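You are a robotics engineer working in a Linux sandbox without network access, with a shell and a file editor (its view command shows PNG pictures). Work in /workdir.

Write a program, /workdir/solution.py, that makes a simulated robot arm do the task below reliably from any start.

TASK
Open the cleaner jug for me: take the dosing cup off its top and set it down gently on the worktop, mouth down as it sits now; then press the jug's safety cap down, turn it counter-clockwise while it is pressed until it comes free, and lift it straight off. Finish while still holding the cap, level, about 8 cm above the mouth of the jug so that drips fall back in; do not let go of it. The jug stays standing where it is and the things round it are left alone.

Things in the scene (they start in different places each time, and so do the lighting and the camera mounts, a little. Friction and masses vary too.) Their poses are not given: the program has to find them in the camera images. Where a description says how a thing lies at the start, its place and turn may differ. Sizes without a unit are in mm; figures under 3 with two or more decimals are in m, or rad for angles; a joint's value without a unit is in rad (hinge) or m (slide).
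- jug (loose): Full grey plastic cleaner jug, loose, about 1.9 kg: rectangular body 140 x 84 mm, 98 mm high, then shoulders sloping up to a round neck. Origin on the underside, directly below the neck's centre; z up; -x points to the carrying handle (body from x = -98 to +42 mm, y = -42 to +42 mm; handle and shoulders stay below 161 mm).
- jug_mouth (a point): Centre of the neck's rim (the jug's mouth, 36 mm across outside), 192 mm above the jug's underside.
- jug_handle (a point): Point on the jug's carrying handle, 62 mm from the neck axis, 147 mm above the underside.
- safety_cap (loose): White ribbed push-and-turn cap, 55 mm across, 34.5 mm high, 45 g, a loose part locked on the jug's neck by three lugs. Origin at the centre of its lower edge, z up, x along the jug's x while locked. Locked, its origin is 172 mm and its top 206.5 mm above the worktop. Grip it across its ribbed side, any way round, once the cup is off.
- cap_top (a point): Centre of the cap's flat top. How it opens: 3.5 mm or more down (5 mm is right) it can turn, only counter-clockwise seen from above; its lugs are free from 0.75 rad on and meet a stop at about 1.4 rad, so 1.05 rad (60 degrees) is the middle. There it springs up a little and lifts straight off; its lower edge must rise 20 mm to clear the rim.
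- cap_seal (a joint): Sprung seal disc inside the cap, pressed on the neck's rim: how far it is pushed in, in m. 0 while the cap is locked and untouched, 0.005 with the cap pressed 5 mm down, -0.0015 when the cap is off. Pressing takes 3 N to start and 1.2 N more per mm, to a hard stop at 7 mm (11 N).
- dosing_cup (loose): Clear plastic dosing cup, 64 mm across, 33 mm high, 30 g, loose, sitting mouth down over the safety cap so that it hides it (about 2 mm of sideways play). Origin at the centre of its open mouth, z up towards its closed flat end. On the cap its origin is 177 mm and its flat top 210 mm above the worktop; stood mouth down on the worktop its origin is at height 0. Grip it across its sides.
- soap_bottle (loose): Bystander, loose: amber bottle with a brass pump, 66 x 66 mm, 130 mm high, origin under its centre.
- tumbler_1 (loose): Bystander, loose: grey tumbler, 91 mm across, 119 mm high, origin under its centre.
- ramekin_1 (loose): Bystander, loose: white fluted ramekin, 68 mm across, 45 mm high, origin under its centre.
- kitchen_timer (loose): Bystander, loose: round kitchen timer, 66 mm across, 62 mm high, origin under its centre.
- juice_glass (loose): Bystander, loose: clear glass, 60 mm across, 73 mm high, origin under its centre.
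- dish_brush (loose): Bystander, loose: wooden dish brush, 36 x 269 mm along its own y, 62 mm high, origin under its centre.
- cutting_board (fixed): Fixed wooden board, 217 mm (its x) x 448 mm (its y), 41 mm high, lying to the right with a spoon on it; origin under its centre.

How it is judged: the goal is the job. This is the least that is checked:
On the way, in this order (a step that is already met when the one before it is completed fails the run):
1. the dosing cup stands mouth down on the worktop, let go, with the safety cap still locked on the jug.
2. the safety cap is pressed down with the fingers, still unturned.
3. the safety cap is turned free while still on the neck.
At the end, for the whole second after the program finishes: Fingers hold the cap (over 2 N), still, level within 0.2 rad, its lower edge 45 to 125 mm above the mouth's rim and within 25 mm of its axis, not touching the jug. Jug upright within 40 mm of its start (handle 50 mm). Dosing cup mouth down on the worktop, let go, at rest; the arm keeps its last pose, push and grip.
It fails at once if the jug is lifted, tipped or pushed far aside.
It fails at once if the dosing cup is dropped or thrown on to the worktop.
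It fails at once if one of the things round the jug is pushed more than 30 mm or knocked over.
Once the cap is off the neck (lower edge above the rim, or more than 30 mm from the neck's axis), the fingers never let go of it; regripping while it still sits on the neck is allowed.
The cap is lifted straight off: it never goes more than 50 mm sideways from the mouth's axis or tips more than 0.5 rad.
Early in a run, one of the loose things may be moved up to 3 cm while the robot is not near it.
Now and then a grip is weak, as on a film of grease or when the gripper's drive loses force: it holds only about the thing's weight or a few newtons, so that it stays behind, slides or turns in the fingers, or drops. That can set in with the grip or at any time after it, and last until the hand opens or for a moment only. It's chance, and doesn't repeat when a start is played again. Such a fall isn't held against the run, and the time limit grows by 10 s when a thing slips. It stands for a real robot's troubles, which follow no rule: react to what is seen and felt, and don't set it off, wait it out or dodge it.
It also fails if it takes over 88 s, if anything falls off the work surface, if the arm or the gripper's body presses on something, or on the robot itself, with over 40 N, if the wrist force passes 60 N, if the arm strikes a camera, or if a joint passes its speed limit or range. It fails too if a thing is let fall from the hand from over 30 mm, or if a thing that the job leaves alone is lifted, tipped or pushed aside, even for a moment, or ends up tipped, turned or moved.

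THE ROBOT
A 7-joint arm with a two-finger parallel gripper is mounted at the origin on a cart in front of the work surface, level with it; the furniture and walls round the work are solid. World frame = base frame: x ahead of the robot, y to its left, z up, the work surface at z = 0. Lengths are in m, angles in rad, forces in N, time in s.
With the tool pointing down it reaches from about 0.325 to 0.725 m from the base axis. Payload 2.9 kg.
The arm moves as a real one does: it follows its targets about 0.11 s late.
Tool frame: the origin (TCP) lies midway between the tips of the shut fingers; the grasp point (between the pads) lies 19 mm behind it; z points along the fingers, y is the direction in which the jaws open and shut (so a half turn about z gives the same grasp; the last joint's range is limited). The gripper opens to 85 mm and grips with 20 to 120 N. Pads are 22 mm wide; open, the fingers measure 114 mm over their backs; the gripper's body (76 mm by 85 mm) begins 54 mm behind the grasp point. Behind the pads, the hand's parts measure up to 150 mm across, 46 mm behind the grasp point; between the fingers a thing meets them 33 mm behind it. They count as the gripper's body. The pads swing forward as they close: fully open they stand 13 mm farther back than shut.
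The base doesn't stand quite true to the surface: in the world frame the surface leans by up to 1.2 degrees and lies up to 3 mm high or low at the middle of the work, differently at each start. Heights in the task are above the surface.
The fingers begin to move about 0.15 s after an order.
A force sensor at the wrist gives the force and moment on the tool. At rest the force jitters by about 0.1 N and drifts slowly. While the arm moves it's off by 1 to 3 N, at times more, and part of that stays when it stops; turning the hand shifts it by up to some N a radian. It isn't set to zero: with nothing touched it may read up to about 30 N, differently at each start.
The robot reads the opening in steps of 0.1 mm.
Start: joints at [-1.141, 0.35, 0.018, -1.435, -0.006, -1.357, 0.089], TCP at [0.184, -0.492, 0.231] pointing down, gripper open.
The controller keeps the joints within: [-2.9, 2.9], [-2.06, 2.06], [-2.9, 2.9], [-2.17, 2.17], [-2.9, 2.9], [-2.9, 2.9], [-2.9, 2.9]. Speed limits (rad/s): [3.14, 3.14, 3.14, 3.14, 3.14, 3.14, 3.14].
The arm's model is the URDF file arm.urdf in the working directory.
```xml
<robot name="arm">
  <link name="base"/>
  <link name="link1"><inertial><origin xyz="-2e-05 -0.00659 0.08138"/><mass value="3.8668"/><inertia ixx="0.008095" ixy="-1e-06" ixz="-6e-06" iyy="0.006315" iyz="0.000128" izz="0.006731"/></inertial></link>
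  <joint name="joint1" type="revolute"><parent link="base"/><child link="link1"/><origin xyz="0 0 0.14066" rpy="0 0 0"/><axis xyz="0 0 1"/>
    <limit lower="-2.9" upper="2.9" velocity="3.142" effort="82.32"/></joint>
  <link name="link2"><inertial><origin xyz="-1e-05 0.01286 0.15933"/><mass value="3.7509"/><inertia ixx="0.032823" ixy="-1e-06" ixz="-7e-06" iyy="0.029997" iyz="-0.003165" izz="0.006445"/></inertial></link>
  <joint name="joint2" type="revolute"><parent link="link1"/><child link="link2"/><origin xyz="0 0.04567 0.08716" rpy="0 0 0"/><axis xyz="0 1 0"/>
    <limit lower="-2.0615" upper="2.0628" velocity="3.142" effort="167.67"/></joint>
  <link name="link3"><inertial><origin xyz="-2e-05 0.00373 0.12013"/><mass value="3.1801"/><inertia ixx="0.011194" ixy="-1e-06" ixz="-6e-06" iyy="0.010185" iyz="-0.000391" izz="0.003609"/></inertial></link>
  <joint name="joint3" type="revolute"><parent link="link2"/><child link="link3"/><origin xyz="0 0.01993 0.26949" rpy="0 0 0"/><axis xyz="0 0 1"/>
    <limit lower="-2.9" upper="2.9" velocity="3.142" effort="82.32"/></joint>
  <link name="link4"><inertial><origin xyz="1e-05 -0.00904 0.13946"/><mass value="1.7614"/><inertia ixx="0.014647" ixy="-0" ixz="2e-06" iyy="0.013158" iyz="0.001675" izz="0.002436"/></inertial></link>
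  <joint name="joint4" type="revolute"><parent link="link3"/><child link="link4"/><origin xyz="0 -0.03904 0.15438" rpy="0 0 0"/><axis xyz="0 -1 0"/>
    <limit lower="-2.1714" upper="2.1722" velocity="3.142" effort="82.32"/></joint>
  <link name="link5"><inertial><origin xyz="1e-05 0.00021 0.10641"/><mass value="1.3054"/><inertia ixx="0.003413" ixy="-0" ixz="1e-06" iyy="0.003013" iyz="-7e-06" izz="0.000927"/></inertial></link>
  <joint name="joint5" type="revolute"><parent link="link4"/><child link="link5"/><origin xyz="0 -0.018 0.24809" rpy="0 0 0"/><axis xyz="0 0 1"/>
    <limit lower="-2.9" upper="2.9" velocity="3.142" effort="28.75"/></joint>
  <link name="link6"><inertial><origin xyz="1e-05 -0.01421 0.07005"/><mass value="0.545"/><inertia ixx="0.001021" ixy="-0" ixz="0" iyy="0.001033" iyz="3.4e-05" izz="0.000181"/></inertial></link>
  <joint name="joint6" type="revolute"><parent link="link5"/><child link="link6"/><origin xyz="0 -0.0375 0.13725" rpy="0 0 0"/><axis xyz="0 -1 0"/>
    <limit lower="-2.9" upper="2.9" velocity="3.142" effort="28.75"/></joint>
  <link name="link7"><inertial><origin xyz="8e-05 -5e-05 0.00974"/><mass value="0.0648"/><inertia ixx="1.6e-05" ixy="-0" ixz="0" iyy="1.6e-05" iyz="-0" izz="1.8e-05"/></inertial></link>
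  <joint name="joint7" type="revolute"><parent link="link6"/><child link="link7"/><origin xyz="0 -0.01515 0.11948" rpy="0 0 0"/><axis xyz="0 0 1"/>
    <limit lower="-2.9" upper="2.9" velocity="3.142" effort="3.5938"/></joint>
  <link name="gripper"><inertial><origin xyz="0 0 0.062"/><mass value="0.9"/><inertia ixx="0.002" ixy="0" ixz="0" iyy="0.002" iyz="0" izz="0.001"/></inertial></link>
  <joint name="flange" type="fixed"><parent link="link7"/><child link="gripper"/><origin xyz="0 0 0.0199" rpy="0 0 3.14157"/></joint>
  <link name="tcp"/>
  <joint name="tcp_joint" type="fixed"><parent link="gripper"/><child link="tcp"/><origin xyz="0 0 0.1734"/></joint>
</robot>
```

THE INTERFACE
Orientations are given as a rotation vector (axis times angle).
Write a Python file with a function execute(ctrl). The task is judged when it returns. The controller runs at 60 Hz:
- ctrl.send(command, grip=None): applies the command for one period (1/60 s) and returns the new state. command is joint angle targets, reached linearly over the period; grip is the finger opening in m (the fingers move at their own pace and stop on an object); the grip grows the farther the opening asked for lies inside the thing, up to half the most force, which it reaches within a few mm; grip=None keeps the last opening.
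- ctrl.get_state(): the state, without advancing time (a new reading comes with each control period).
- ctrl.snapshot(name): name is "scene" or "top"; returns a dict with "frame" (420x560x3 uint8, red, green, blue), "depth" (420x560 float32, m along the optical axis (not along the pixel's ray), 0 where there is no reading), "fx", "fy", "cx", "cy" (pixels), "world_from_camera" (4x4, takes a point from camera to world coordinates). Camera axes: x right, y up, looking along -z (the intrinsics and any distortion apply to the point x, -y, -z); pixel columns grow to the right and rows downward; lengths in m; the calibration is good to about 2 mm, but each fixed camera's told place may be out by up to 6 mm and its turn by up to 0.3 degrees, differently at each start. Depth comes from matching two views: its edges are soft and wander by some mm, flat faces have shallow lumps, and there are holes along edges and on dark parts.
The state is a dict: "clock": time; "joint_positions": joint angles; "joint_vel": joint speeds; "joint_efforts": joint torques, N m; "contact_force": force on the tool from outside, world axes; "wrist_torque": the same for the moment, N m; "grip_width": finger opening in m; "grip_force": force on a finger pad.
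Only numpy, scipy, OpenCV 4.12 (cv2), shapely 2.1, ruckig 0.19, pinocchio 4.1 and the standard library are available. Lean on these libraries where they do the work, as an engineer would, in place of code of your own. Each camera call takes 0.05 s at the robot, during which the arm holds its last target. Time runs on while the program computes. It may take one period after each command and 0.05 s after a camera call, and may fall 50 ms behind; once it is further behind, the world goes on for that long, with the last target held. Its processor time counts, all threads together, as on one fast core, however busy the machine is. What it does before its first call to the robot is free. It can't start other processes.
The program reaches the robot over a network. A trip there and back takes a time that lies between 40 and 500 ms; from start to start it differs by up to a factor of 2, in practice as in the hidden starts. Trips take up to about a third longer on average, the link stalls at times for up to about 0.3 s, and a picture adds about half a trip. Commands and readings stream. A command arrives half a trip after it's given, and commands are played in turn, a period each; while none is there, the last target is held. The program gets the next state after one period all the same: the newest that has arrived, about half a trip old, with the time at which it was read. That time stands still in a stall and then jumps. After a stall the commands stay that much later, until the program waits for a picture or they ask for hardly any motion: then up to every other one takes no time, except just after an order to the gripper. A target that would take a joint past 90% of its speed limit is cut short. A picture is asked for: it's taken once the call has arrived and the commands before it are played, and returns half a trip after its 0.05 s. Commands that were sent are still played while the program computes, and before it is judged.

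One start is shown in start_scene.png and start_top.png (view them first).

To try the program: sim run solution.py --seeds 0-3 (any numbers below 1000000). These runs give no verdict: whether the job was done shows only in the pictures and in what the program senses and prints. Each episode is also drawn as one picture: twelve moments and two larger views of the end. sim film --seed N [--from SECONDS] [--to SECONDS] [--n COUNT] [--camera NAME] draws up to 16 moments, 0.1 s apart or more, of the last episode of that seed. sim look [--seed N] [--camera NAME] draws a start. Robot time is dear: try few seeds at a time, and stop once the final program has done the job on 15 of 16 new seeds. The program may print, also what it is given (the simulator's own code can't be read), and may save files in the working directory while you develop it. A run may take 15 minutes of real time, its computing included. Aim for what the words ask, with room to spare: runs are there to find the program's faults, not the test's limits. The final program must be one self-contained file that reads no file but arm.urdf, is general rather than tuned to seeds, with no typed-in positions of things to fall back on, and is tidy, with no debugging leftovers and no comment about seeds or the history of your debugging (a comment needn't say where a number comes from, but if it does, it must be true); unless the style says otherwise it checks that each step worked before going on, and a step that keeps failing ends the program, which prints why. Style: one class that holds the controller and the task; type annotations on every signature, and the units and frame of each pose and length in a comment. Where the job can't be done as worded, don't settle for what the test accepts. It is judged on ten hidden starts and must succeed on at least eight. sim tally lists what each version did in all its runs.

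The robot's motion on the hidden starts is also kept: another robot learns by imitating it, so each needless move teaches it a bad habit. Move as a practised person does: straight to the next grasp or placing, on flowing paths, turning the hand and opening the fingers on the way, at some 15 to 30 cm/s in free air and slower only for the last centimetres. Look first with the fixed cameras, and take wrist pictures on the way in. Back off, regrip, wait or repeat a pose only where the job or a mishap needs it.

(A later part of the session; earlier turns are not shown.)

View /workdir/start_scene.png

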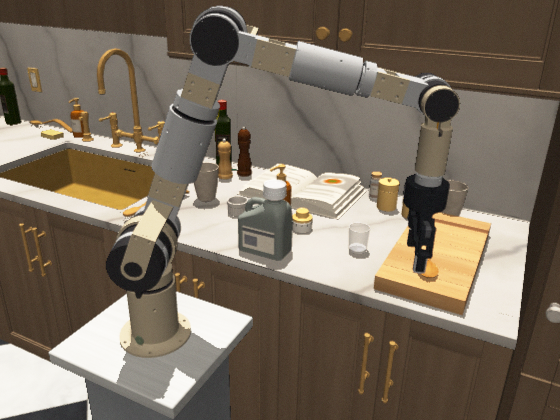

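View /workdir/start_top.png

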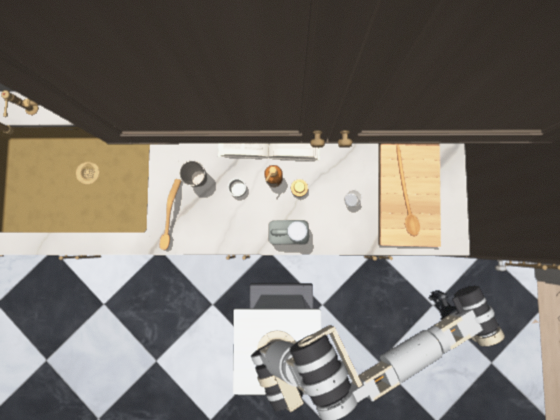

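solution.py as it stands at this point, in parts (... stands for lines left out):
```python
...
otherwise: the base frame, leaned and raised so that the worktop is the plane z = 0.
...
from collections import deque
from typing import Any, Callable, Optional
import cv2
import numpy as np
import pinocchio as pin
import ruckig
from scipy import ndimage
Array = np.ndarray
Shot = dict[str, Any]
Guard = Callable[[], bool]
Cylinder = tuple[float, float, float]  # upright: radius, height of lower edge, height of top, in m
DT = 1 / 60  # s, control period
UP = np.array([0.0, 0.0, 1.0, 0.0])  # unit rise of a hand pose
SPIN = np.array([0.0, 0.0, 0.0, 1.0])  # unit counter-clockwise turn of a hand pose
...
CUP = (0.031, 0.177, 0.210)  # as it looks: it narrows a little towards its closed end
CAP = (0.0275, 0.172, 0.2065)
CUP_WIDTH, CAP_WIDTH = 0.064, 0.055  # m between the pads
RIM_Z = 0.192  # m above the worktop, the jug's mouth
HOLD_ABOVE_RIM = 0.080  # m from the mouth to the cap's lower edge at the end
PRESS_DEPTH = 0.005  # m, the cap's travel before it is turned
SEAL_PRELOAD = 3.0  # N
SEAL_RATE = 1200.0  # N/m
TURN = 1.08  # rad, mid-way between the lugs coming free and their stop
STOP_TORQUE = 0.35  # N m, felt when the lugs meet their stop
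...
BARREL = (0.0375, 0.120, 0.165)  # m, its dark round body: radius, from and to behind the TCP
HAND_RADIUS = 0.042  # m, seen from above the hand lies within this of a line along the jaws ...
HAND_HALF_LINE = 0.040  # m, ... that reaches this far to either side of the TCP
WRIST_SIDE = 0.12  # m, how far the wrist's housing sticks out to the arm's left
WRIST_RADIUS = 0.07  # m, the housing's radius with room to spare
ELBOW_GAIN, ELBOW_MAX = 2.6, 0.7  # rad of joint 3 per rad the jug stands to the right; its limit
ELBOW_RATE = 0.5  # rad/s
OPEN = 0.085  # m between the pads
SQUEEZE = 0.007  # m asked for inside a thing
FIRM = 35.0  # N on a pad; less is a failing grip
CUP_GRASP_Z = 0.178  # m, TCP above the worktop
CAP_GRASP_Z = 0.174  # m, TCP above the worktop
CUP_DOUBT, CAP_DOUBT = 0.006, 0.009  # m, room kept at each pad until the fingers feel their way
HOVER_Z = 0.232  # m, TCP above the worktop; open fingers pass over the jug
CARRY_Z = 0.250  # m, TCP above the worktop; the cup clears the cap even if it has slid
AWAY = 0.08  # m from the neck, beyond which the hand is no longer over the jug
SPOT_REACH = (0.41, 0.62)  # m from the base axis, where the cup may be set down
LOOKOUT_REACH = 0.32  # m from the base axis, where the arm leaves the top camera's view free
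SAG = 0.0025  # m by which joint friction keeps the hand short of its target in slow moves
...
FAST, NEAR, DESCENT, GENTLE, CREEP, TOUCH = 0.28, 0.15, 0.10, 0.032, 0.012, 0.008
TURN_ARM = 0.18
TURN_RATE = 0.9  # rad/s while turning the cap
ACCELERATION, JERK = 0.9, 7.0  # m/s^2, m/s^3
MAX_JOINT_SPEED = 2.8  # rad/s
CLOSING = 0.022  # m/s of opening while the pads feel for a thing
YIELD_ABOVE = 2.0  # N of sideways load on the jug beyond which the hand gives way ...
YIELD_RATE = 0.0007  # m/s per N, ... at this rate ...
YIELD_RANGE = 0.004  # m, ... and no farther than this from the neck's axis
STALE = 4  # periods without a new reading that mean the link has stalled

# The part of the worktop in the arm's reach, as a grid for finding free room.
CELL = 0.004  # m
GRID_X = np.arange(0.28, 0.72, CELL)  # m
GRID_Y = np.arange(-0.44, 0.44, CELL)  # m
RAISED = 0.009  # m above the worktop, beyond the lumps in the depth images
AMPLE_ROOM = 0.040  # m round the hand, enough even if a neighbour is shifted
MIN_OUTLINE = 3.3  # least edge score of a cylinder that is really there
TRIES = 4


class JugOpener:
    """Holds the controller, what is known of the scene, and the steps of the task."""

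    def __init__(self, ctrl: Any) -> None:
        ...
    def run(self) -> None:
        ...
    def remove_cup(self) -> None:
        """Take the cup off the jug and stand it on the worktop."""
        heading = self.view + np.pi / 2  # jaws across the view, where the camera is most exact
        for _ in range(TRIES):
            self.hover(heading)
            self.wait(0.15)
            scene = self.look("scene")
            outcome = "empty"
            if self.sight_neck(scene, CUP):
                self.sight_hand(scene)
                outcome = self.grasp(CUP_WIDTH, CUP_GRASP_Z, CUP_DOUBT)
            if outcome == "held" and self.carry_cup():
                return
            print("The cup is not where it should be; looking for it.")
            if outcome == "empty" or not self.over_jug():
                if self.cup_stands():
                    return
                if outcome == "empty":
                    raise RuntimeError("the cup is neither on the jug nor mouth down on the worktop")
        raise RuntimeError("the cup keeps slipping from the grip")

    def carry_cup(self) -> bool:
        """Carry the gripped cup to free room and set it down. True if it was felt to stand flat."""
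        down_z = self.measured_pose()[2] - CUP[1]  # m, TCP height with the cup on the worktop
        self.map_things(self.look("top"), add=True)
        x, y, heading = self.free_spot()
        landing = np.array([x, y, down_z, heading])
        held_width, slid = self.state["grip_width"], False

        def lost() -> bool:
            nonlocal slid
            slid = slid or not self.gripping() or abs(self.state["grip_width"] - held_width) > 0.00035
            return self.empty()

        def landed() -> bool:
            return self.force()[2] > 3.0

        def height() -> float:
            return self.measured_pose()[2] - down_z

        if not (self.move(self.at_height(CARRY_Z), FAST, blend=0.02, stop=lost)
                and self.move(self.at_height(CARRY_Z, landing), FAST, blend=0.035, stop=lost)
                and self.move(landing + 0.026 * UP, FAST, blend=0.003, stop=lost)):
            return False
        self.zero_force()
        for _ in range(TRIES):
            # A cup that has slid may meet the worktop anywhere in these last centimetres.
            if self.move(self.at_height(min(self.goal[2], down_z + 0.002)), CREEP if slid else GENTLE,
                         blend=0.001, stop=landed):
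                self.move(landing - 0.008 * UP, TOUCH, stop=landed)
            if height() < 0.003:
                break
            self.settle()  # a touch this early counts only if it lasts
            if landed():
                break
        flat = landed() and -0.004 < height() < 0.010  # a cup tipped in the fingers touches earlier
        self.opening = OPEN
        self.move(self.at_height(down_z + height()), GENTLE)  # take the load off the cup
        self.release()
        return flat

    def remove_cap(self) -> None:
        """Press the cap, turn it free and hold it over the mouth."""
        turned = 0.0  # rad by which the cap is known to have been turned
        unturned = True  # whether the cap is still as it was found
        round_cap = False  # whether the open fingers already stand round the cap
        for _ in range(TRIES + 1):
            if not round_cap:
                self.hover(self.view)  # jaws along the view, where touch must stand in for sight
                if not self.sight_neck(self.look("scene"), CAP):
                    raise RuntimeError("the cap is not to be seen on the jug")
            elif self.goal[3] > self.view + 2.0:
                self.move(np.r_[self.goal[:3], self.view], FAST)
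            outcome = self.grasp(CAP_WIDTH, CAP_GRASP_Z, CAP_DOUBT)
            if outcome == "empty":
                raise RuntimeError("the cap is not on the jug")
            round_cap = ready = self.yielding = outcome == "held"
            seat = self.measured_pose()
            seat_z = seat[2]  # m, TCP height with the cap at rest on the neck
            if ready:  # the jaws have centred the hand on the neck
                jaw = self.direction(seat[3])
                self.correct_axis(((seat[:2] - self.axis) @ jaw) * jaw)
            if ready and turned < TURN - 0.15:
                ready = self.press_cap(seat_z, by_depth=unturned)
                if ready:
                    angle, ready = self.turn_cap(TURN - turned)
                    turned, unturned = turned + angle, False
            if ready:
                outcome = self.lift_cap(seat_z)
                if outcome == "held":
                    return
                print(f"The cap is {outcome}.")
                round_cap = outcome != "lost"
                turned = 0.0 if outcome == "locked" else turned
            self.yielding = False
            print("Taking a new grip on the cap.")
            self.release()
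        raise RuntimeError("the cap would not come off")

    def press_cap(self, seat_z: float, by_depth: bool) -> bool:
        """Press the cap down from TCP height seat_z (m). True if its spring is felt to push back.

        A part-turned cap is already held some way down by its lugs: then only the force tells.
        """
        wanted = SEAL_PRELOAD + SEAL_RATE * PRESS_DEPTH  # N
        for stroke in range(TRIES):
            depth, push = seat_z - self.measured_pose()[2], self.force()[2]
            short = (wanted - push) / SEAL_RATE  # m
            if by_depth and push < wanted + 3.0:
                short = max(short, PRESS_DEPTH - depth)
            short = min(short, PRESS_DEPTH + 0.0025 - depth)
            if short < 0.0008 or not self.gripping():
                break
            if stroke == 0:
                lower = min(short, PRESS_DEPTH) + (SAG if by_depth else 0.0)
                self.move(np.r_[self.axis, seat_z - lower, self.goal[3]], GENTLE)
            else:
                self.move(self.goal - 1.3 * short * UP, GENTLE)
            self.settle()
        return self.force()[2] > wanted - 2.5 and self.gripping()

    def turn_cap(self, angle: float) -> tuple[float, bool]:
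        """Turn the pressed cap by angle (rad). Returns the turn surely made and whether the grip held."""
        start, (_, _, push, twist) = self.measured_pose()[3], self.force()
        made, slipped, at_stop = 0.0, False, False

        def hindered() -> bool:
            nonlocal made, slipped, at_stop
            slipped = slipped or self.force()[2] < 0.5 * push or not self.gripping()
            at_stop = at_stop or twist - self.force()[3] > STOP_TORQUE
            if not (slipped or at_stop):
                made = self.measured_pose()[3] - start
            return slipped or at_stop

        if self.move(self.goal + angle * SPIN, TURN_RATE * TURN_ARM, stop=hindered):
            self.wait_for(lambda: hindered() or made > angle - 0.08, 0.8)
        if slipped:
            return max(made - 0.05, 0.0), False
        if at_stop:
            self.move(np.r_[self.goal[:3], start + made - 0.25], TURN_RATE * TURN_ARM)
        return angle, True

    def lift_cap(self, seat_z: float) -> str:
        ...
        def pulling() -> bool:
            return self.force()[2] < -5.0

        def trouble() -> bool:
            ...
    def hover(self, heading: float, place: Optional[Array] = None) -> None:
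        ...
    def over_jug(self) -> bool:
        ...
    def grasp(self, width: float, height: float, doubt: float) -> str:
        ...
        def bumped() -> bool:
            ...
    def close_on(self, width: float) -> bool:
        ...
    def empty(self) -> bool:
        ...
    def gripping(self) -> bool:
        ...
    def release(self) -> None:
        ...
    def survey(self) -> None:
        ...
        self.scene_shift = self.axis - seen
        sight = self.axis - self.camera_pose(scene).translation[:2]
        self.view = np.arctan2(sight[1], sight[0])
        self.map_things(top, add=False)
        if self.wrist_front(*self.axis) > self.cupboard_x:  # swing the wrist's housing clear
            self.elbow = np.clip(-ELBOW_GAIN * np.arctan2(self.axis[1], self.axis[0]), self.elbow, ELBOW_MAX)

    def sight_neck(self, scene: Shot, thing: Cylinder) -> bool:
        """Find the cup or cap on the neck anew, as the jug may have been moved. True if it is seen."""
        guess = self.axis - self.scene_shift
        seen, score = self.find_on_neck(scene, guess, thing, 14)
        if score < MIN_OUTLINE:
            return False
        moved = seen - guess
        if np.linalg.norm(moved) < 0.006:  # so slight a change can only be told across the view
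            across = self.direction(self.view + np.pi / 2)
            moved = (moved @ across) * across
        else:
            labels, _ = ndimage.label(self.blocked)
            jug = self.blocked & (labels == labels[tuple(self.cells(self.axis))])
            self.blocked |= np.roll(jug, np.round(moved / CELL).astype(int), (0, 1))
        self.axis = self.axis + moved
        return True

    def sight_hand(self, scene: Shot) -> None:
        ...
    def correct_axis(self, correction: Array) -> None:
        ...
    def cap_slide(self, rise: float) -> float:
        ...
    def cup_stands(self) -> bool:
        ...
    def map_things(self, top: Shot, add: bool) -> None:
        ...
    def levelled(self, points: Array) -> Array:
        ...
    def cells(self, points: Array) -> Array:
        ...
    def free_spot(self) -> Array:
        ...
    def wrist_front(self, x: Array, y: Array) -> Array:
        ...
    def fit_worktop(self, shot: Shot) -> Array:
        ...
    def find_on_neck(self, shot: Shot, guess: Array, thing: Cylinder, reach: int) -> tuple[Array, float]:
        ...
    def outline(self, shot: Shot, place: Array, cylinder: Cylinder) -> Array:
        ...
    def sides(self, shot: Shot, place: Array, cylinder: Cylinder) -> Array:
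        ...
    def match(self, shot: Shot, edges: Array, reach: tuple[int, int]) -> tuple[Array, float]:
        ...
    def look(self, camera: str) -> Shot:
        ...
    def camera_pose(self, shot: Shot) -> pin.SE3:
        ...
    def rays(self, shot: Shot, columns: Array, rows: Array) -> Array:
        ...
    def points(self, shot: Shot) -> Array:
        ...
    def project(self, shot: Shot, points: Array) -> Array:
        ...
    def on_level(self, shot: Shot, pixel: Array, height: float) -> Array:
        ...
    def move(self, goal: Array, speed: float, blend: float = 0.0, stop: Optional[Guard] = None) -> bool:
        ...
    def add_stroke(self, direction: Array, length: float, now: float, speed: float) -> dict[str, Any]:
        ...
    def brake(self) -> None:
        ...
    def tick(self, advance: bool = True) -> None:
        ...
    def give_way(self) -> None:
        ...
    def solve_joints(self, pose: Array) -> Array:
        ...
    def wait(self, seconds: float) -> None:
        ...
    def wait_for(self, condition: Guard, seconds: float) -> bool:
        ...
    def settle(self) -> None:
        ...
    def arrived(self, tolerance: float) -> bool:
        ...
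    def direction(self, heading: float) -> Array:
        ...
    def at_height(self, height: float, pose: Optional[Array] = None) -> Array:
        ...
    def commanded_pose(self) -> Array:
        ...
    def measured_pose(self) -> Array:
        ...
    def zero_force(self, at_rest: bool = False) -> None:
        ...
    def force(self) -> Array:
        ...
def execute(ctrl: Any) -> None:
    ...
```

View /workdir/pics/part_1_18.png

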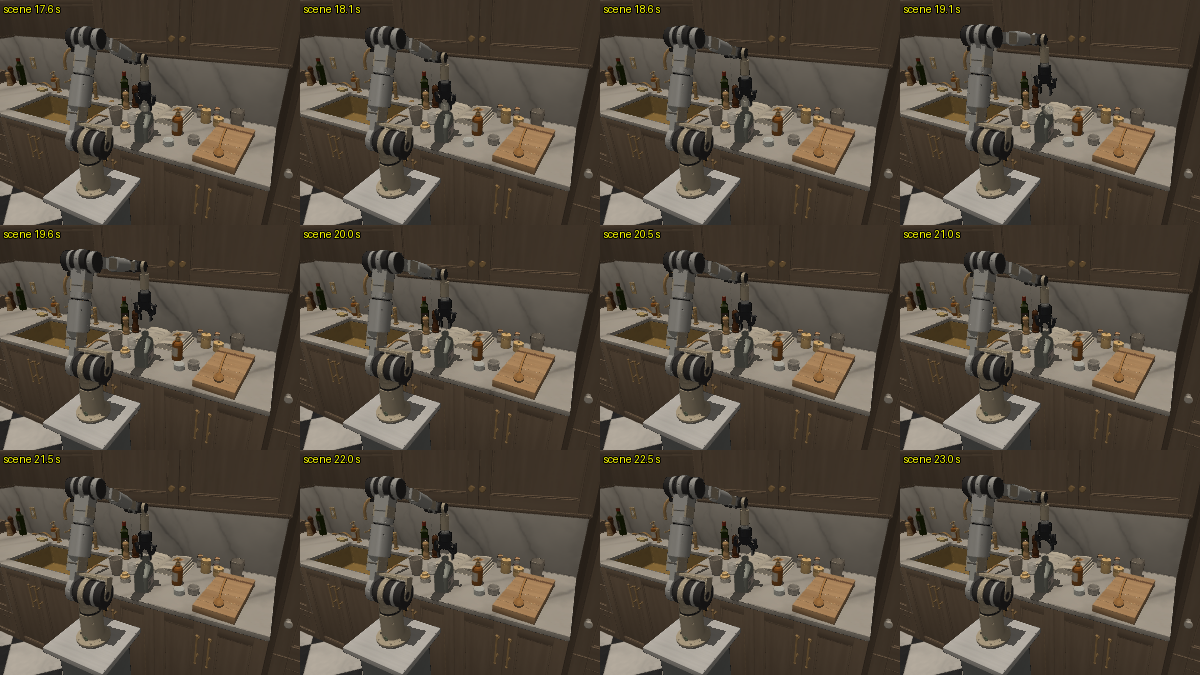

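```bash
cd /workdir; python3 - <<'E'
s=open('solution.py').read()
def rep(a,b):
    global s
    assert s.count(a)==1,a
    s=s.replace(a,b)
rep('''            if outcome == "held" and self.carry_cup():
''','''            if outcome == "held":
                self.map_things(self.look("top"), add=True)  # a neighbour may have been moved
                if not self.gripping():
                    self.release()
                    outcome = self.grasp(CUP_WIDTH, CUP_GRASP_Z, CUP_DOUBT)
            if outcome == "held" and self.carry_cup():
''')
rep('''        self.map_things(self.look("top"), add=True)
        x, y''','''        x, y''')
rep('''        def landed() -> bool:
            return self.force()[2] > 3.0

        def height() -> float:
            return self.measured_pose()[2] - down_z
''','''        def height() -> float:
            return self.measured_pose()[2] - down_z

        def landed() -> bool:
            return self.force()[2] > (3.0 if height() < 0.004 else 6.0)
''')
rep("short = min(short, PRESS_DEPTH + 0.0025 - depth)","short = min(short, 2 * PRESS_DEPTH - depth)  # no deeper, even if the fingers slide")
rep("> wanted - 2.5 and","> wanted - 1.5 and")
rep("start + made - 0.25]","start + max(made - 0.25, 0.0)]")
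rep("        if at_stop:\n","        if at_stop:  # ease off it\n")
rep("            return self.force()[2] < -5.0\n","            return self.force()[2] < -5.0 and self.measured_pose()[2] < seat_z + RIM_Z - CAP[1]\n")
rep('''                if not self.sight_neck(self.look("scene"), CAP):
''','''                if not self.sight_neck(self.look("scene"), CAP, NUDGE if unturned else 0.008):
''')
rep("self.sight_neck(scene, CUP):","self.sight_neck(scene, CUP, NUDGE):")
rep('''thing: Cylinder) -> bool:
        """Find the cup or cap on the neck anew, as the jug may have been moved. True if it is seen."""''','''thing: Cylinder, within: float) -> bool:
        """Find the cup or cap anew and follow the jug. True if it is within (m) of where it was."""''')
rep('''        if score < MIN_OUTLINE:
            return False
        moved = seen - guess
''','''        moved = seen - guess
        if score < MIN_OUTLINE or np.linalg.norm(moved) > within:
            return False
''')
rep("MIN_OUTLINE = 3.3","NUDGE = 0.045  # m by which the jug may seem to have been shifted between two looks\nMIN_OUTLINE = 3.3")
open('solution.py','w').write(s)
E
awk 'length>110{print FILENAME": "FNR": "length}' solution.py; cat solution.py
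```

```text
solution.py: 427: 118
solution.py: 443: 113
solution.py: 648: 116
"""Open the cleaner jug: dosing cup off and down, safety cap pressed, turned and lifted.

Units are m, rad, N and s. Points and poses are in the worktop frame unless a comment says
otherwise: the base frame, leaned and raised so that the worktop is the plane z = 0.
A hand pose is (x, y, z, heading) of the TCP with the fingers pointing straight down;
the heading is the direction of the line along which the jaws shut.
"""
from collections import deque
from typing import Any, Callable, Optional

import cv2
import numpy as np
import pinocchio as pin
import ruckig
from scipy import ndimage

Array = np.ndarray
Shot = dict[str, Any]
Guard = Callable[[], bool]
Cylinder = tuple[float, float, float]  # upright: radius, height of lower edge, height of top, in m

DT = 1 / 60  # s, control period
UP = np.array([0.0, 0.0, 1.0, 0.0])  # unit rise of a hand pose
SPIN = np.array([0.0, 0.0, 0.0, 1.0])  # unit counter-clockwise turn of a hand pose

# The things; heights are above the worktop, with the cup and the cap on the jug.
CUP = (0.031, 0.177, 0.210)  # as it looks: it narrows a little towards its closed end
CAP = (0.0275, 0.172, 0.2065)
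CUP_WIDTH, CAP_WIDTH = 0.064, 0.055  # m between the pads
RIM_Z = 0.192  # m above the worktop, the jug's mouth
HOLD_ABOVE_RIM = 0.080  # m from the mouth to the cap's lower edge at the end
PRESS_DEPTH = 0.005  # m, the cap's travel before it is turned
SEAL_PRELOAD = 3.0  # N
SEAL_RATE = 1200.0  # N/m
TURN = 1.08  # rad, mid-way between the lugs coming free and their stop
STOP_TORQUE = 0.35  # N m, felt when the lugs meet their stop

# The hand.
BARREL = (0.0375, 0.120, 0.165)  # m, its dark round body: radius, from and to behind the TCP
HAND_RADIUS = 0.042  # m, seen from above the hand lies within this of a line along the jaws ...
HAND_HALF_LINE = 0.040  # m, ... that reaches this far to either side of the TCP
WRIST_SIDE = 0.12  # m, how far the wrist's housing sticks out to the arm's left
WRIST_RADIUS = 0.07  # m, the housing's radius with room to spare
ELBOW_GAIN, ELBOW_MAX = 2.6, 0.7  # rad of joint 3 per rad the jug stands to the right; its limit
ELBOW_RATE = 0.5  # rad/s
OPEN = 0.085  # m between the pads
SQUEEZE = 0.007  # m asked for inside a thing
FIRM = 35.0  # N on a pad; less is a failing grip
CUP_GRASP_Z = 0.178  # m, TCP above the worktop
CAP_GRASP_Z = 0.174  # m, TCP above the worktop
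CUP_DOUBT, CAP_DOUBT = 0.006, 0.009  # m, room kept at each pad until the fingers feel their way
HOVER_Z = 0.232  # m, TCP above the worktop; open fingers pass over the jug
CARRY_Z = 0.250  # m, TCP above the worktop; the cup clears the cap even if it has slid
AWAY = 0.08  # m from the neck, beyond which the hand is no longer over the jug
SPOT_REACH = (0.41, 0.62)  # m from the base axis, where the cup may be set down
LOOKOUT_REACH = 0.32  # m from the base axis, where the arm leaves the top camera's view free
SAG = 0.0025  # m by which joint friction keeps the hand short of its target in slow moves

# Speeds in m/s; a turn of the hand counts as a path of TURN_ARM m per rad.
FAST, NEAR, DESCENT, GENTLE, CREEP, TOUCH = 0.28, 0.15, 0.10, 0.032, 0.012, 0.008
TURN_ARM = 0.18
TURN_RATE = 0.9  # rad/s while turning the cap
ACCELERATION, JERK = 0.9, 7.0  # m/s^2, m/s^3
MAX_JOINT_SPEED = 2.8  # rad/s
CLOSING = 0.022  # m/s of opening while the pads feel for a thing
YIELD_ABOVE = 2.0  # N of sideways load on the jug beyond which the hand gives way ...
YIELD_RATE = 0.0007  # m/s per N, ... at this rate ...
YIELD_RANGE = 0.004  # m, ... and no farther than this from the neck's axis
STALE = 4  # periods without a new reading that mean the link has stalled

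# The part of the worktop in the arm's reach, as a grid for finding free room.
CELL = 0.004  # m
GRID_X = np.arange(0.28, 0.72, CELL)  # m
GRID_Y = np.arange(-0.44, 0.44, CELL)  # m
RAISED = 0.009  # m above the worktop, beyond the lumps in the depth images
AMPLE_ROOM = 0.040  # m round the hand, enough even if a neighbour is shifted
NUDGE = 0.045  # m by which the jug may seem to have been shifted between two looks
MIN_OUTLINE = 3.3  # least edge score of a cylinder that is really there
TRIES = 4


class JugOpener:
    """Holds the controller, what is known of the scene, and the steps of the task."""

    def __init__(self, ctrl: Any) -> None:
        self.model = pin.buildModelFromUrdf("arm.urdf")
        self.data = self.model.createData()
        self.tcp = self.model.getFrameId("tcp")
        self.ctrl = ctrl
        self.state = ctrl.get_state()
        self.joints = np.array(self.state["joint_positions"])  # rad, last joint targets
        self.elbow = self.joints[2]  # rad, angle wanted of joint 3, which swings the elbow
        self.lean_in = np.zeros(7)  # rad, fading offset that eases the hand square to the worktop
        self.base_from_worktop = pin.SE3.Identity()
        self.goal = self.measured_pose()  # hand pose at which the running strokes will end
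        self.strokes: list[dict[str, Any]] = []
        self.opening = OPEN  # m, asked of the fingers
        self.yielding = False  # whether the hand gives way to sideways load
        self.stale = 0  # periods since the last new reading
        self.forces: deque[Array] = deque(maxlen=5)  # (fx, fy, fz in N, mz in N m), base axes
        self.force_zero = np.zeros(4)  # that reading with nothing touched ...
        self.zero_heading = 0.0  # rad, ... with the hand at this heading
        self.first_zero: Optional[tuple[Array, float]] = None  # the first such pair taken at rest
        self.shift_per_turn = np.zeros(4)  # change of the zero per rad of heading

        self.axis = np.zeros(2)  # m, (x, y) of the jug's neck
        self.view = 0.0  # rad, direction in which the scene camera looks at the neck
        self.scene_shift = np.zeros(2)  # m, from where that camera puts a thing to where it is
        self.blocked = np.zeros((len(GRID_X), len(GRID_Y)), bool)  # cells with things on them
        self.beyond_edge = np.zeros_like(self.blocked)  # cells off the worktop
        self.cupboard_x = 0.0  # m, front of what hangs over the worktop

    # ------------------------------------------------------------------ task

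    def run(self) -> None:
        self.survey()
        self.remove_cup()
        self.remove_cap()

    def remove_cup(self) -> None:
        """Take the cup off the jug and stand it on the worktop."""
        heading = self.view + np.pi / 2  # jaws across the view, where the camera is most exact
        for _ in range(TRIES):
            self.hover(heading)
            self.wait(0.15)
            scene = self.look("scene")
            outcome = "empty"
            if self.sight_neck(scene, CUP, NUDGE):
                self.sight_hand(scene)
                outcome = self.grasp(CUP_WIDTH, CUP_GRASP_Z, CUP_DOUBT)
            if outcome == "held":
                self.map_things(self.look("top"), add=True)  # a neighbour may have been moved
                if not self.gripping():
                    self.release()
                    outcome = self.grasp(CUP_WIDTH, CUP_GRASP_Z, CUP_DOUBT)
            if outcome == "held" and self.carry_cup():
                return
            print("The cup is not where it should be; looking for it.")
            if outcome == "empty" or not self.over_jug():
                if self.cup_stands():
                    return
                if outcome == "empty":
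                    raise RuntimeError("the cup is neither on the jug nor mouth down on the worktop")
        raise RuntimeError("the cup keeps slipping from the grip")

    def carry_cup(self) -> bool:
        """Carry the gripped cup to free room and set it down. True if it was felt to stand flat."""
        down_z = self.measured_pose()[2] - CUP[1]  # m, TCP height with the cup on the worktop
        x, y, heading = self.free_spot()
        landing = np.array([x, y, down_z, heading])
        held_width, slid = self.state["grip_width"], False

        def lost() -> bool:
            nonlocal slid
            slid = slid or not self.gripping() or abs(self.state["grip_width"] - held_width) > 0.00035
            return self.empty()

        def height() -> float:
            return self.measured_pose()[2] - down_z

        def landed() -> bool:
            return self.force()[2] > (3.0 if height() < 0.004 else 6.0)

        if not (self.move(self.at_height(CARRY_Z), FAST, blend=0.02, stop=lost)
                and self.move(self.at_height(CARRY_Z, landing), FAST, blend=0.035, stop=lost)
                and self.move(landing + 0.026 * UP, FAST, blend=0.003, stop=lost)):
            return False
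        self.zero_force()
        for _ in range(TRIES):
            # A cup that has slid may meet the worktop anywhere in these last centimetres.
            if self.move(self.at_height(min(self.goal[2], down_z + 0.002)), CREEP if slid else GENTLE,
                         blend=0.001, stop=landed):
                self.move(landing - 0.008 * UP, TOUCH, stop=landed)
            if height() < 0.003:
                break
            self.settle()  # a touch this early counts only if it lasts
            if landed():
                break
        flat = landed() and -0.004 < height() < 0.010  # a cup tipped in the fingers touches earlier
        self.opening = OPEN
        self.move(self.at_height(down_z + height()), GENTLE)  # take the load off the cup
        self.release()
        return flat

    def remove_cap(self) -> None:
        """Press the cap, turn it free and hold it over the mouth."""
        turned = 0.0  # rad by which the cap is known to have been turned
        unturned = True  # whether the cap is still as it was found
        round_cap = False  # whether the open fingers already stand round the cap
        for _ in range(TRIES + 1):
            if not round_cap:
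                self.hover(self.view)  # jaws along the view, where touch must stand in for sight
                if not self.sight_neck(self.look("scene"), CAP, NUDGE if unturned else 0.008):
                    raise RuntimeError("the cap is not to be seen on the jug")
            elif self.goal[3] > self.view + 2.0:
                self.move(np.r_[self.goal[:3], self.view], FAST)
            outcome = self.grasp(CAP_WIDTH, CAP_GRASP_Z, CAP_DOUBT)
            if outcome == "empty":
                raise RuntimeError("the cap is not on the jug")
            round_cap = ready = self.yielding = outcome == "held"
            seat = self.measured_pose()
            seat_z = seat[2]  # m, TCP height with the cap at rest on the neck
            if ready:  # the jaws have centred the hand on the neck
                jaw = self.direction(seat[3])
                self.correct_axis(((seat[:2] - self.axis) @ jaw) * jaw)
            if ready and turned < TURN - 0.15:
                ready = self.press_cap(seat_z, by_depth=unturned)
                if ready:
                    angle, ready = self.turn_cap(TURN - turned)
                    turned, unturned = turned + angle, False
            if ready:
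                outcome = self.lift_cap(seat_z)
                if outcome == "held":
                    return
                print(f"The cap is {outcome}.")
                round_cap = outcome != "lost"
                turned = 0.0 if outcome == "locked" else turned
            self.yielding = False
            print("Taking a new grip on the cap.")
            self.release()
        raise RuntimeError("the cap would not come off")

    def press_cap(self, seat_z: float, by_depth: bool) -> bool:
        """Press the cap down from TCP height seat_z (m). True if its spring is felt to push back.

        A part-turned cap is already held some way down by its lugs: then only the force tells.
        """
        wanted = SEAL_PRELOAD + SEAL_RATE * PRESS_DEPTH  # N
        for stroke in range(TRIES):
            depth, push = seat_z - self.measured_pose()[2], self.force()[2]
            short = (wanted - push) / SEAL_RATE  # m
            if by_depth and push < wanted + 3.0:
                short = max(short, PRESS_DEPTH - depth)
            short = min(short, 2 * PRESS_DEPTH - depth)  # no deeper, even if the fingers slide
            if short < 0.0008 or not self.gripping():
                break
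            if stroke == 0:
                lower = min(short, PRESS_DEPTH) + (SAG if by_depth else 0.0)
                self.move(np.r_[self.axis, seat_z - lower, self.goal[3]], GENTLE)
            else:
                self.move(self.goal - 1.3 * short * UP, GENTLE)
            self.settle()
        return self.force()[2] > wanted - 1.5 and self.gripping()

    def turn_cap(self, angle: float) -> tuple[float, bool]:
        """Turn the pressed cap by angle (rad). Returns the turn surely made and whether the grip held."""
        start, (_, _, push, twist) = self.measured_pose()[3], self.force()
        made, slipped, at_stop = 0.0, False, False

        def hindered() -> bool:
            nonlocal made, slipped, at_stop
            slipped = slipped or self.force()[2] < 0.5 * push or not self.gripping()
            at_stop = at_stop or twist - self.force()[3] > STOP_TORQUE
            if not (slipped or at_stop):
                made = self.measured_pose()[3] - start
            return slipped or at_stop

        if self.move(self.goal + angle * SPIN, TURN_RATE * TURN_ARM, stop=hindered):
            self.wait_for(lambda: hindered() or made > angle - 0.08, 0.8)
        if slipped:
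            return max(made - 0.05, 0.0), False
        if at_stop:  # ease off it
            self.move(np.r_[self.goal[:3], start + max(made - 0.25, 0.0)], TURN_RATE * TURN_ARM)
        return angle, True

    def lift_cap(self, seat_z: float) -> str:
        """Lift the cap from TCP height seat_z (m). It ends up "held", "locked", "lost" or "put back"."""
        rise = RIM_Z + HOLD_ABOVE_RIM - CAP[1]  # m

        def pulling() -> bool:
            return self.force()[2] < -5.0 and self.measured_pose()[2] < seat_z + RIM_Z - CAP[1]

        def trouble() -> bool:
            return pulling() or not self.gripping()

        # Creep past the height at which lugs that still held would begin to lift the jug.
        free = (self.move(self.at_height(seat_z - 0.003), GENTLE, blend=0.001, stop=trouble)
                and self.move(self.at_height(seat_z + 0.008), CREEP, blend=0.0005, stop=trouble))
        self.yielding = False
        if free and self.move(np.r_[self.axis, seat_z + rise, self.goal[3]], NEAR, stop=trouble):
            self.wait_for(lambda: trouble() or self.arrived(0.002), 1.0)
            if not trouble() and self.cap_slide(rise) < 0.010 and self.gripping():
                return "held"
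        if pulling():
            self.move(self.at_height(seat_z - SAG), NEAR)
            return "locked"
        if self.empty():
            return "lost"
        self.move(self.at_height(min(self.goal[2], seat_z + 0.045)), NEAR, blend=0.002)
        self.move(self.at_height(seat_z), GENTLE, stop=lambda: self.force()[2] > 6.0)
< truncated lines 294-480 >
...); those outside the grid fall on its border."""
        cells = np.round((points[..., :2] - [GRID_X[0], GRID_Y[0]]) / CELL).astype(int)
        return np.clip(cells, 0, np.array(self.blocked.shape) - 1)

    def free_spot(self) -> Array:
        """(x, y, heading) for setting the cup down: near the jug, with room for the hand."""
        x, y = np.meshgrid(GRID_X, GRID_Y, indexing="ij")
        room = ndimage.distance_transform_edt(~self.blocked) * CELL
        reach = np.hypot(x, y)
        inside = ndimage.distance_transform_edt(~self.beyond_edge) * CELL
        allowed = ((inside > CUP_WIDTH / 2 + 0.02) & (reach > SPOT_REACH[0]) & (reach < SPOT_REACH[1])
                   & (self.wrist_front(x, y) < self.cupboard_x))
        way = np.hypot(x - self.axis[0], y - self.axis[1]) - np.minimum(inside, 0.09)
        best, best_cost = None, np.inf
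        for heading in self.view + np.linspace(0.0, np.pi / 2, 5):
            end = np.round(HAND_HALF_LINE / CELL * self.direction(heading)).astype(int)
            gap = np.minimum.reduce([np.roll(room, k * end, (0, 1)) for k in (-1, 0, 1)]) - HAND_RADIUS
            cost = np.where(allowed & (gap > 0.008), way + 15 * np.maximum(AMPLE_ROOM - gap, 0.0), np.inf)
            cell = np.unravel_index(np.argmin(cost), cost.shape)
            if cost[cell] < best_cost:
                best, best_cost = np.array([x[cell], y[cell], heading]), cost[cell]
        if best is None:
            raise RuntimeError("there is no room on the worktop for the cup")
        return best

    def wrist_front(self, x: Array, y: Array) -> Array:
        """The x (m) up to which the wrist needs room with the hand at (x, y) and the elbow unswung."""
        return x + WRIST_SIDE * np.maximum(-y / np.hypot(x, y), 0.0) + WRIST_RADIUS

    def fit_worktop(self, shot: Shot) -> Array:
        """(a, b, c) of the worktop's plane z = a x + b y + c (m), before the frame is leaned."""
        points = self.points(shot)[::2, ::2].reshape(-1, 3)
        x, y, z = points.T
        points = points[(x > GRID_X[0]) & (x < GRID_X[-1]) & (np.abs(y) < GRID_Y[-1]) & (np.abs(z) < 0.02)]
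        if len(points) < 200:
            raise RuntimeError("the worktop is not to be seen")
        terms = np.c_[points[:, :2], np.ones(len(points))]
        keep = np.ones(len(points), bool)
        for band in (0.010, 0.006, 0.005, 0.005):
            plane = np.linalg.lstsq(terms[keep], points[keep, 2], rcond=None)[0]
            keep = np.abs(points[:, 2] - terms @ plane) < band
        return plane

    def find_on_neck(self, shot: Shot, guess: Array, thing: Cylinder, reach: int) -> tuple[Array, float]:
        """(x, y) and edge score of the cup or cap, sought within reach pixels of guess (x, y)."""
        edges = self.outline(shot, guess, thing)
        shift, score = self.match(shot, edges, (reach, min(reach, 8)))
        pixel = self.project(shot, np.r_[guess, thing[2]]) + shift
        return self.on_level(shot, pixel, thing[2]), score

    def outline(self, shot: Shot, place: Array, cylinder: Cylinder) -> Array:
        """Rows of (point, direction) along the edges the camera sees of a cylinder at place (x, y)."""
        radius, low, high = cylinder
        towards = self.camera_pose(shot).translation - np.r_[place, high]
        angles = np.arctan2(towards[1], towards[0]) + np.linspace(-np.pi, np.pi, 48, endpoint=False)
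        out = np.c_[np.cos(angles), np.sin(angles), np.zeros_like(angles)]
        round_about = np.cross([0.0, 0.0, 1.0], out)
        lid = np.c_[np.r_[place, high] + radius * out, round_about]
        if towards[2] > np.linalg.norm(towards[:2]):
            return lid
        foot = np.c_[np.r_[place, low - (CUP[1] - CAP[1]) * (cylinder is CUP)] + CAP[0] * out, round_about]
        return np.vstack([lid, foot[out @ towards > 0.0], self.sides(shot, place, cylinder)])

    def sides(self, shot: Shot, place: Array, cylinder: Cylinder) -> Array:
        """Rows of (point, direction) along the two upright edges of a cylinder at place (x, y)."""
        radius, low, high = cylinder
        towards = self.camera_pose(shot).translation[:2] - place
        across = radius * np.array([-towards[1], towards[0]]) / np.linalg.norm(towards)
        return np.array([[*(place + side * across), z, 0.0, 0.0, 1.0]
                         for side in (-1, 1) for z in np.linspace(low, high, 16)])

    def match(self, shot: Shot, edges: Array, reach: tuple[int, int]) -> tuple[Array, float]:
        """Shift (columns, rows), within reach, that lays edges best on the picture's, and its score."""
        pixels = self.project(shot, edges[:, :3])
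        along = self.project(shot, edges[:, :3] + 1e-3 * edges[:, 3:]) - pixels
        along /= np.linalg.norm(along, axis=1, keepdims=True)
        corner = np.maximum(pixels.min(axis=0).astype(int) - 20, 0)
        far = pixels.max(axis=0).astype(int) + 20
        patch = shot["frame"][corner[1]:far[1], corner[0]:far[0]].astype(np.float32)
        slopes = [cv2.Scharr(patch, cv2.CV_32F, *order, scale=1 / 32) for order in ((1, 0), (0, 1))]
        best = np.zeros(2)
        for step, (columns, rows) in ((1.0, reach), (0.125, 8 * np.sign(reach))):
            shifts = best + step * np.mgrid[-columns:columns + 1, -rows:rows + 1].reshape(2, -1).T
            where = (pixels - corner + shifts[:, None]).astype(np.float32)
            du, dv = (cv2.remap(slope, where, None, cv2.INTER_CUBIC) for slope in slopes)
            crossing = np.linalg.norm(du * along[:, 1:] - dv * along[:, :1], axis=-1)
            running = np.linalg.norm(du * along[:, :1] + dv * along[:, 1:], axis=-1)
            scores = np.sqrt(np.maximum(crossing - running, 0.0)).mean(axis=1)
            best = shifts[np.argmax(scores)]
        return best, float(scores.max())

    def look(self, camera: str) -> Shot:
        shot = self.ctrl.snapshot(camera)
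        self.state = self.ctrl.get_state()
        return shot

    def camera_pose(self, shot: Shot) -> pin.SE3:
        """Worktop frame from camera frame."""
        return self.base_from_worktop.inverse() * pin.SE3(np.array(shot["world_from_camera"]))

    def rays(self, shot: Shot, columns: Array, rows: Array) -> Array:
        """Worktop-frame directions through pixels, scaled to 1 m of depth."""
        local = np.stack([(columns - shot["cx"]) / shot["fx"], (shot["cy"] - rows) / shot["fy"],
                          -np.ones_like(columns)], axis=-1)
        return local @ self.camera_pose(shot).rotation.T

    def points(self, shot: Shot) -> Array:
        """The point (m) each pixel shows; NaN where there is no depth."""
        depth = cv2.medianBlur(shot["depth"], 3)
        depth[depth <= 0] = np.nan
        rows, columns = np.indices(depth.shape)
        return self.camera_pose(shot).translation + depth[..., None] * self.rays(shot, columns, rows)

    def project(self, shot: Shot, points: Array) -> Array:
        """Pixels (column, row) of points (m)."""
        camera = self.camera_pose(shot)
        x, y, z = np.moveaxis((points - camera.translation) @ camera.rotation, -1, 0)
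        return np.stack([shot["cx"] - shot["fx"] * x / z, shot["cy"] + shot["fy"] * y / z], axis=-1)

    def on_level(self, shot: Shot, pixel: Array, height: float) -> Array:
        """(x, y) in m where the ray through pixel (column, row) is at height (m)."""
        eye, ray = self.camera_pose(shot).translation, self.rays(shot, *pixel)
        return (eye + ray * (height - eye[2]) / ray[2])[:2]

    # ------------------------------------------------------------------ moving and feeling

    def move(self, goal: Array, speed: float, blend: float = 0.0, stop: Optional[Guard] = None) -> bool:
        """Make a straight stroke to the hand pose goal; False if stop cut it short.

        Returns with blend (m) still to go: the next stroke overlaps the rest, rounding the corner.
        """
        change = goal - self.goal
        length = max(np.linalg.norm(change[:3]), TURN_ARM * abs(change[3]))  # m
        if length < 1e-5:
            return True
        stroke = self.add_stroke(change / length, length, 0.0, speed)
        while stroke["left"] > blend:
            if stop is not None and stop():
                self.brake()
                return False
            self.tick(advance=speed > GENTLE or self.stale < STALE)  # never feel one's way blind
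        return True

    def add_stroke(self, direction: Array, length: float, now: float, speed: float) -> dict[str, Any]:
        """Start length (m) along direction (hand pose per m), from speed now up to speed (m/s)."""
        wish, profile = ruckig.InputParameter(1), ruckig.Trajectory(1)
        wish.current_velocity, wish.target_position = [now], [length]
        wish.max_velocity, wish.max_acceleration, wish.max_jerk = [speed], [ACCELERATION], [JERK]
        ruckig.Ruckig(1).calculate(wish, profile)
        stroke = {"direction": direction, "length": length, "profile": profile, "time": 0.0, "left": length}
        self.strokes.append(stroke)
        self.goal = self.goal + length * direction
        return stroke

    def brake(self) -> None:
        """Give up the running strokes and come to rest as soon as is smooth."""
        running, self.goal, self.strokes = self.strokes, self.commanded_pose(), []
        for stroke in running:
            now = stroke["profile"].at_time(stroke["time"])[1][0]
            if now > GENTLE:
                length = now / 2 * (now / ACCELERATION + ACCELERATION / JERK)
                self.add_stroke(stroke["direction"], length, now, now)
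        while self.strokes:
            self.tick()

    def tick(self, advance: bool = True) -> None:
        """Send one period of the running strokes and take in the new readings."""
        if advance:
            for stroke in self.strokes:
                stroke["time"] += DT
                done = stroke["time"] >= stroke["profile"].duration
                stroke["left"] = 0.0 if done else stroke["length"] - stroke["profile"].at_time(stroke["time"])[0][0]
            self.strokes = [s for s in self.strokes if s["time"] < s["profile"].duration]
        if self.yielding and self.stale < STALE:
            self.give_way()
        joints = self.solve_joints(self.commanded_pose())
        if np.abs(joints - self.joints).max() > MAX_JOINT_SPEED * DT:
            raise RuntimeError("the arm cannot follow the path")
        self.joints, self.lean_in = joints, 0.94 * self.lean_in
        clock = self.state["clock"]
        self.state = self.ctrl.send(self.joints + self.lean_in, self.opening)
        self.stale = self.stale + 1 if self.state["clock"] == clock else 0
        self.forces.append(np.r_[self.state["contact_force"], self.state["wrist_torque"][2]])

    def give_way(self) -> None:
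        """Shift the goal with the sideways load, so that the hand does not lean on the jug."""
        load = self.force()[:2]
        size = np.linalg.norm(load)
        if size > YIELD_ABOVE:
            step = YIELD_RATE * DT * (size - YIELD_ABOVE) * load / size
            if np.linalg.norm(self.goal[:2] + step - self.axis) < YIELD_RANGE:
                self.goal = self.goal + np.r_[step, 0.0, 0.0]

    def solve_joints(self, pose: Array) -> Array:
        """Joint angles (rad) for a hand pose near the last, with joint 3 eased towards its angle."""
        sin, cos = np.sin(pose[3]), np.cos(pose[3])
        turn = np.array([[sin, -cos, 0.0], [-cos, -sin, 0.0], [0.0, 0.0, -1.0]])
        wanted = self.base_from_worktop * pin.SE3(turn, pose[:3])
        used = [0, 1, 3, 4, 5, 6]
        joints = self.joints.copy()
        joints[2] += DT * np.clip(3.0 * (self.elbow - joints[2]), -ELBOW_RATE, ELBOW_RATE)
        for _ in range(2):
            pin.framesForwardKinematics(self.model, self.data, joints)
            error = pin.log6(self.data.oMf[self.tcp].actInv(wanted))
            jacobian = pin.computeFrameJacobian(self.model, self.data, joints, self.tcp, pin.LOCAL)
            joints[used] += np.linalg.solve(jacobian[:, used], error.vector)
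        return joints

    def wait(self, seconds: float) -> None:
        for _ in range(round(seconds / DT)):
            self.tick()

    def wait_for(self, condition: Guard, seconds: float) -> bool:
        """Run on until condition holds, for at most seconds of readings."""
        end = self.state["clock"] + seconds
        while not condition() and self.state["clock"] < end:
            self.tick()
        return condition()

    def settle(self) -> None:
        """Wait until the readings show the end of the last stroke."""
        self.wait_for(lambda: False, 0.25)
        self.wait_for(lambda: np.abs(self.state["joint_vel"]).max() < 0.015, 0.4)

    def arrived(self, tolerance: float) -> bool:
        """Whether the hand is within tolerance (m) of its goal."""
        return np.linalg.norm(self.measured_pose()[:3] - self.goal[:3]) < tolerance

    def direction(self, heading: float) -> Array:
        """Unit vector (x, y) at heading (rad)."""
        return np.array([np.cos(heading), np.sin(heading)])

    def at_height(self, height: float, pose: Optional[Array] = None) -> Array:
        """The hand pose (the present goal if none is given) with its TCP at height (m)."""
        pose = self.goal if pose is None else pose
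        return np.r_[pose[:2], height, pose[3]]

    def commanded_pose(self) -> Array:
        return self.goal - sum(stroke["left"] * stroke["direction"] for stroke in self.strokes)

    def measured_pose(self) -> Array:
        """The hand pose by the joint readings, with its heading between -pi/2 and 3 pi/2."""
        pin.framesForwardKinematics(self.model, self.data, np.asarray(self.state["joint_positions"]))
        tool = self.base_from_worktop.actInv(self.data.oMf[self.tcp])
        return np.r_[tool.translation, np.pi / 2 + np.arctan2(tool.rotation[0, 1], -tool.rotation[1, 1])]

    def zero_force(self, at_rest: bool = False) -> None:
        """Zero the untouched sensor. Two zeroings at rest tell how turning the hand shifts it."""
        self.force_zero, self.zero_heading = np.mean(self.forces, axis=0), self.measured_pose()[3]
        if at_rest:
            if self.first_zero is None:
                self.first_zero = (self.force_zero, self.zero_heading)
            reading, heading = self.first_zero
            if abs(self.zero_heading - heading) > 1.4:
                self.shift_per_turn = (self.force_zero - reading) / (self.zero_heading - heading)

    def force(self) -> Array:
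        """(fx, fy, fz in N, mz in N m) on the hand since the last zeroing, base axes."""
        turned = self.measured_pose()[3] - self.zero_heading
        return np.mean(list(self.forces)[-3:], axis=0) - self.force_zero - turned * self.shift_per_turn


def execute(ctrl: Any) -> None:
    try:
        JugOpener(ctrl).run()
        print("Done: the cup stands on the worktop and the cap is held over the mouth.")
    except RuntimeError as error:
        print(f"Stopped: {error}.")
```

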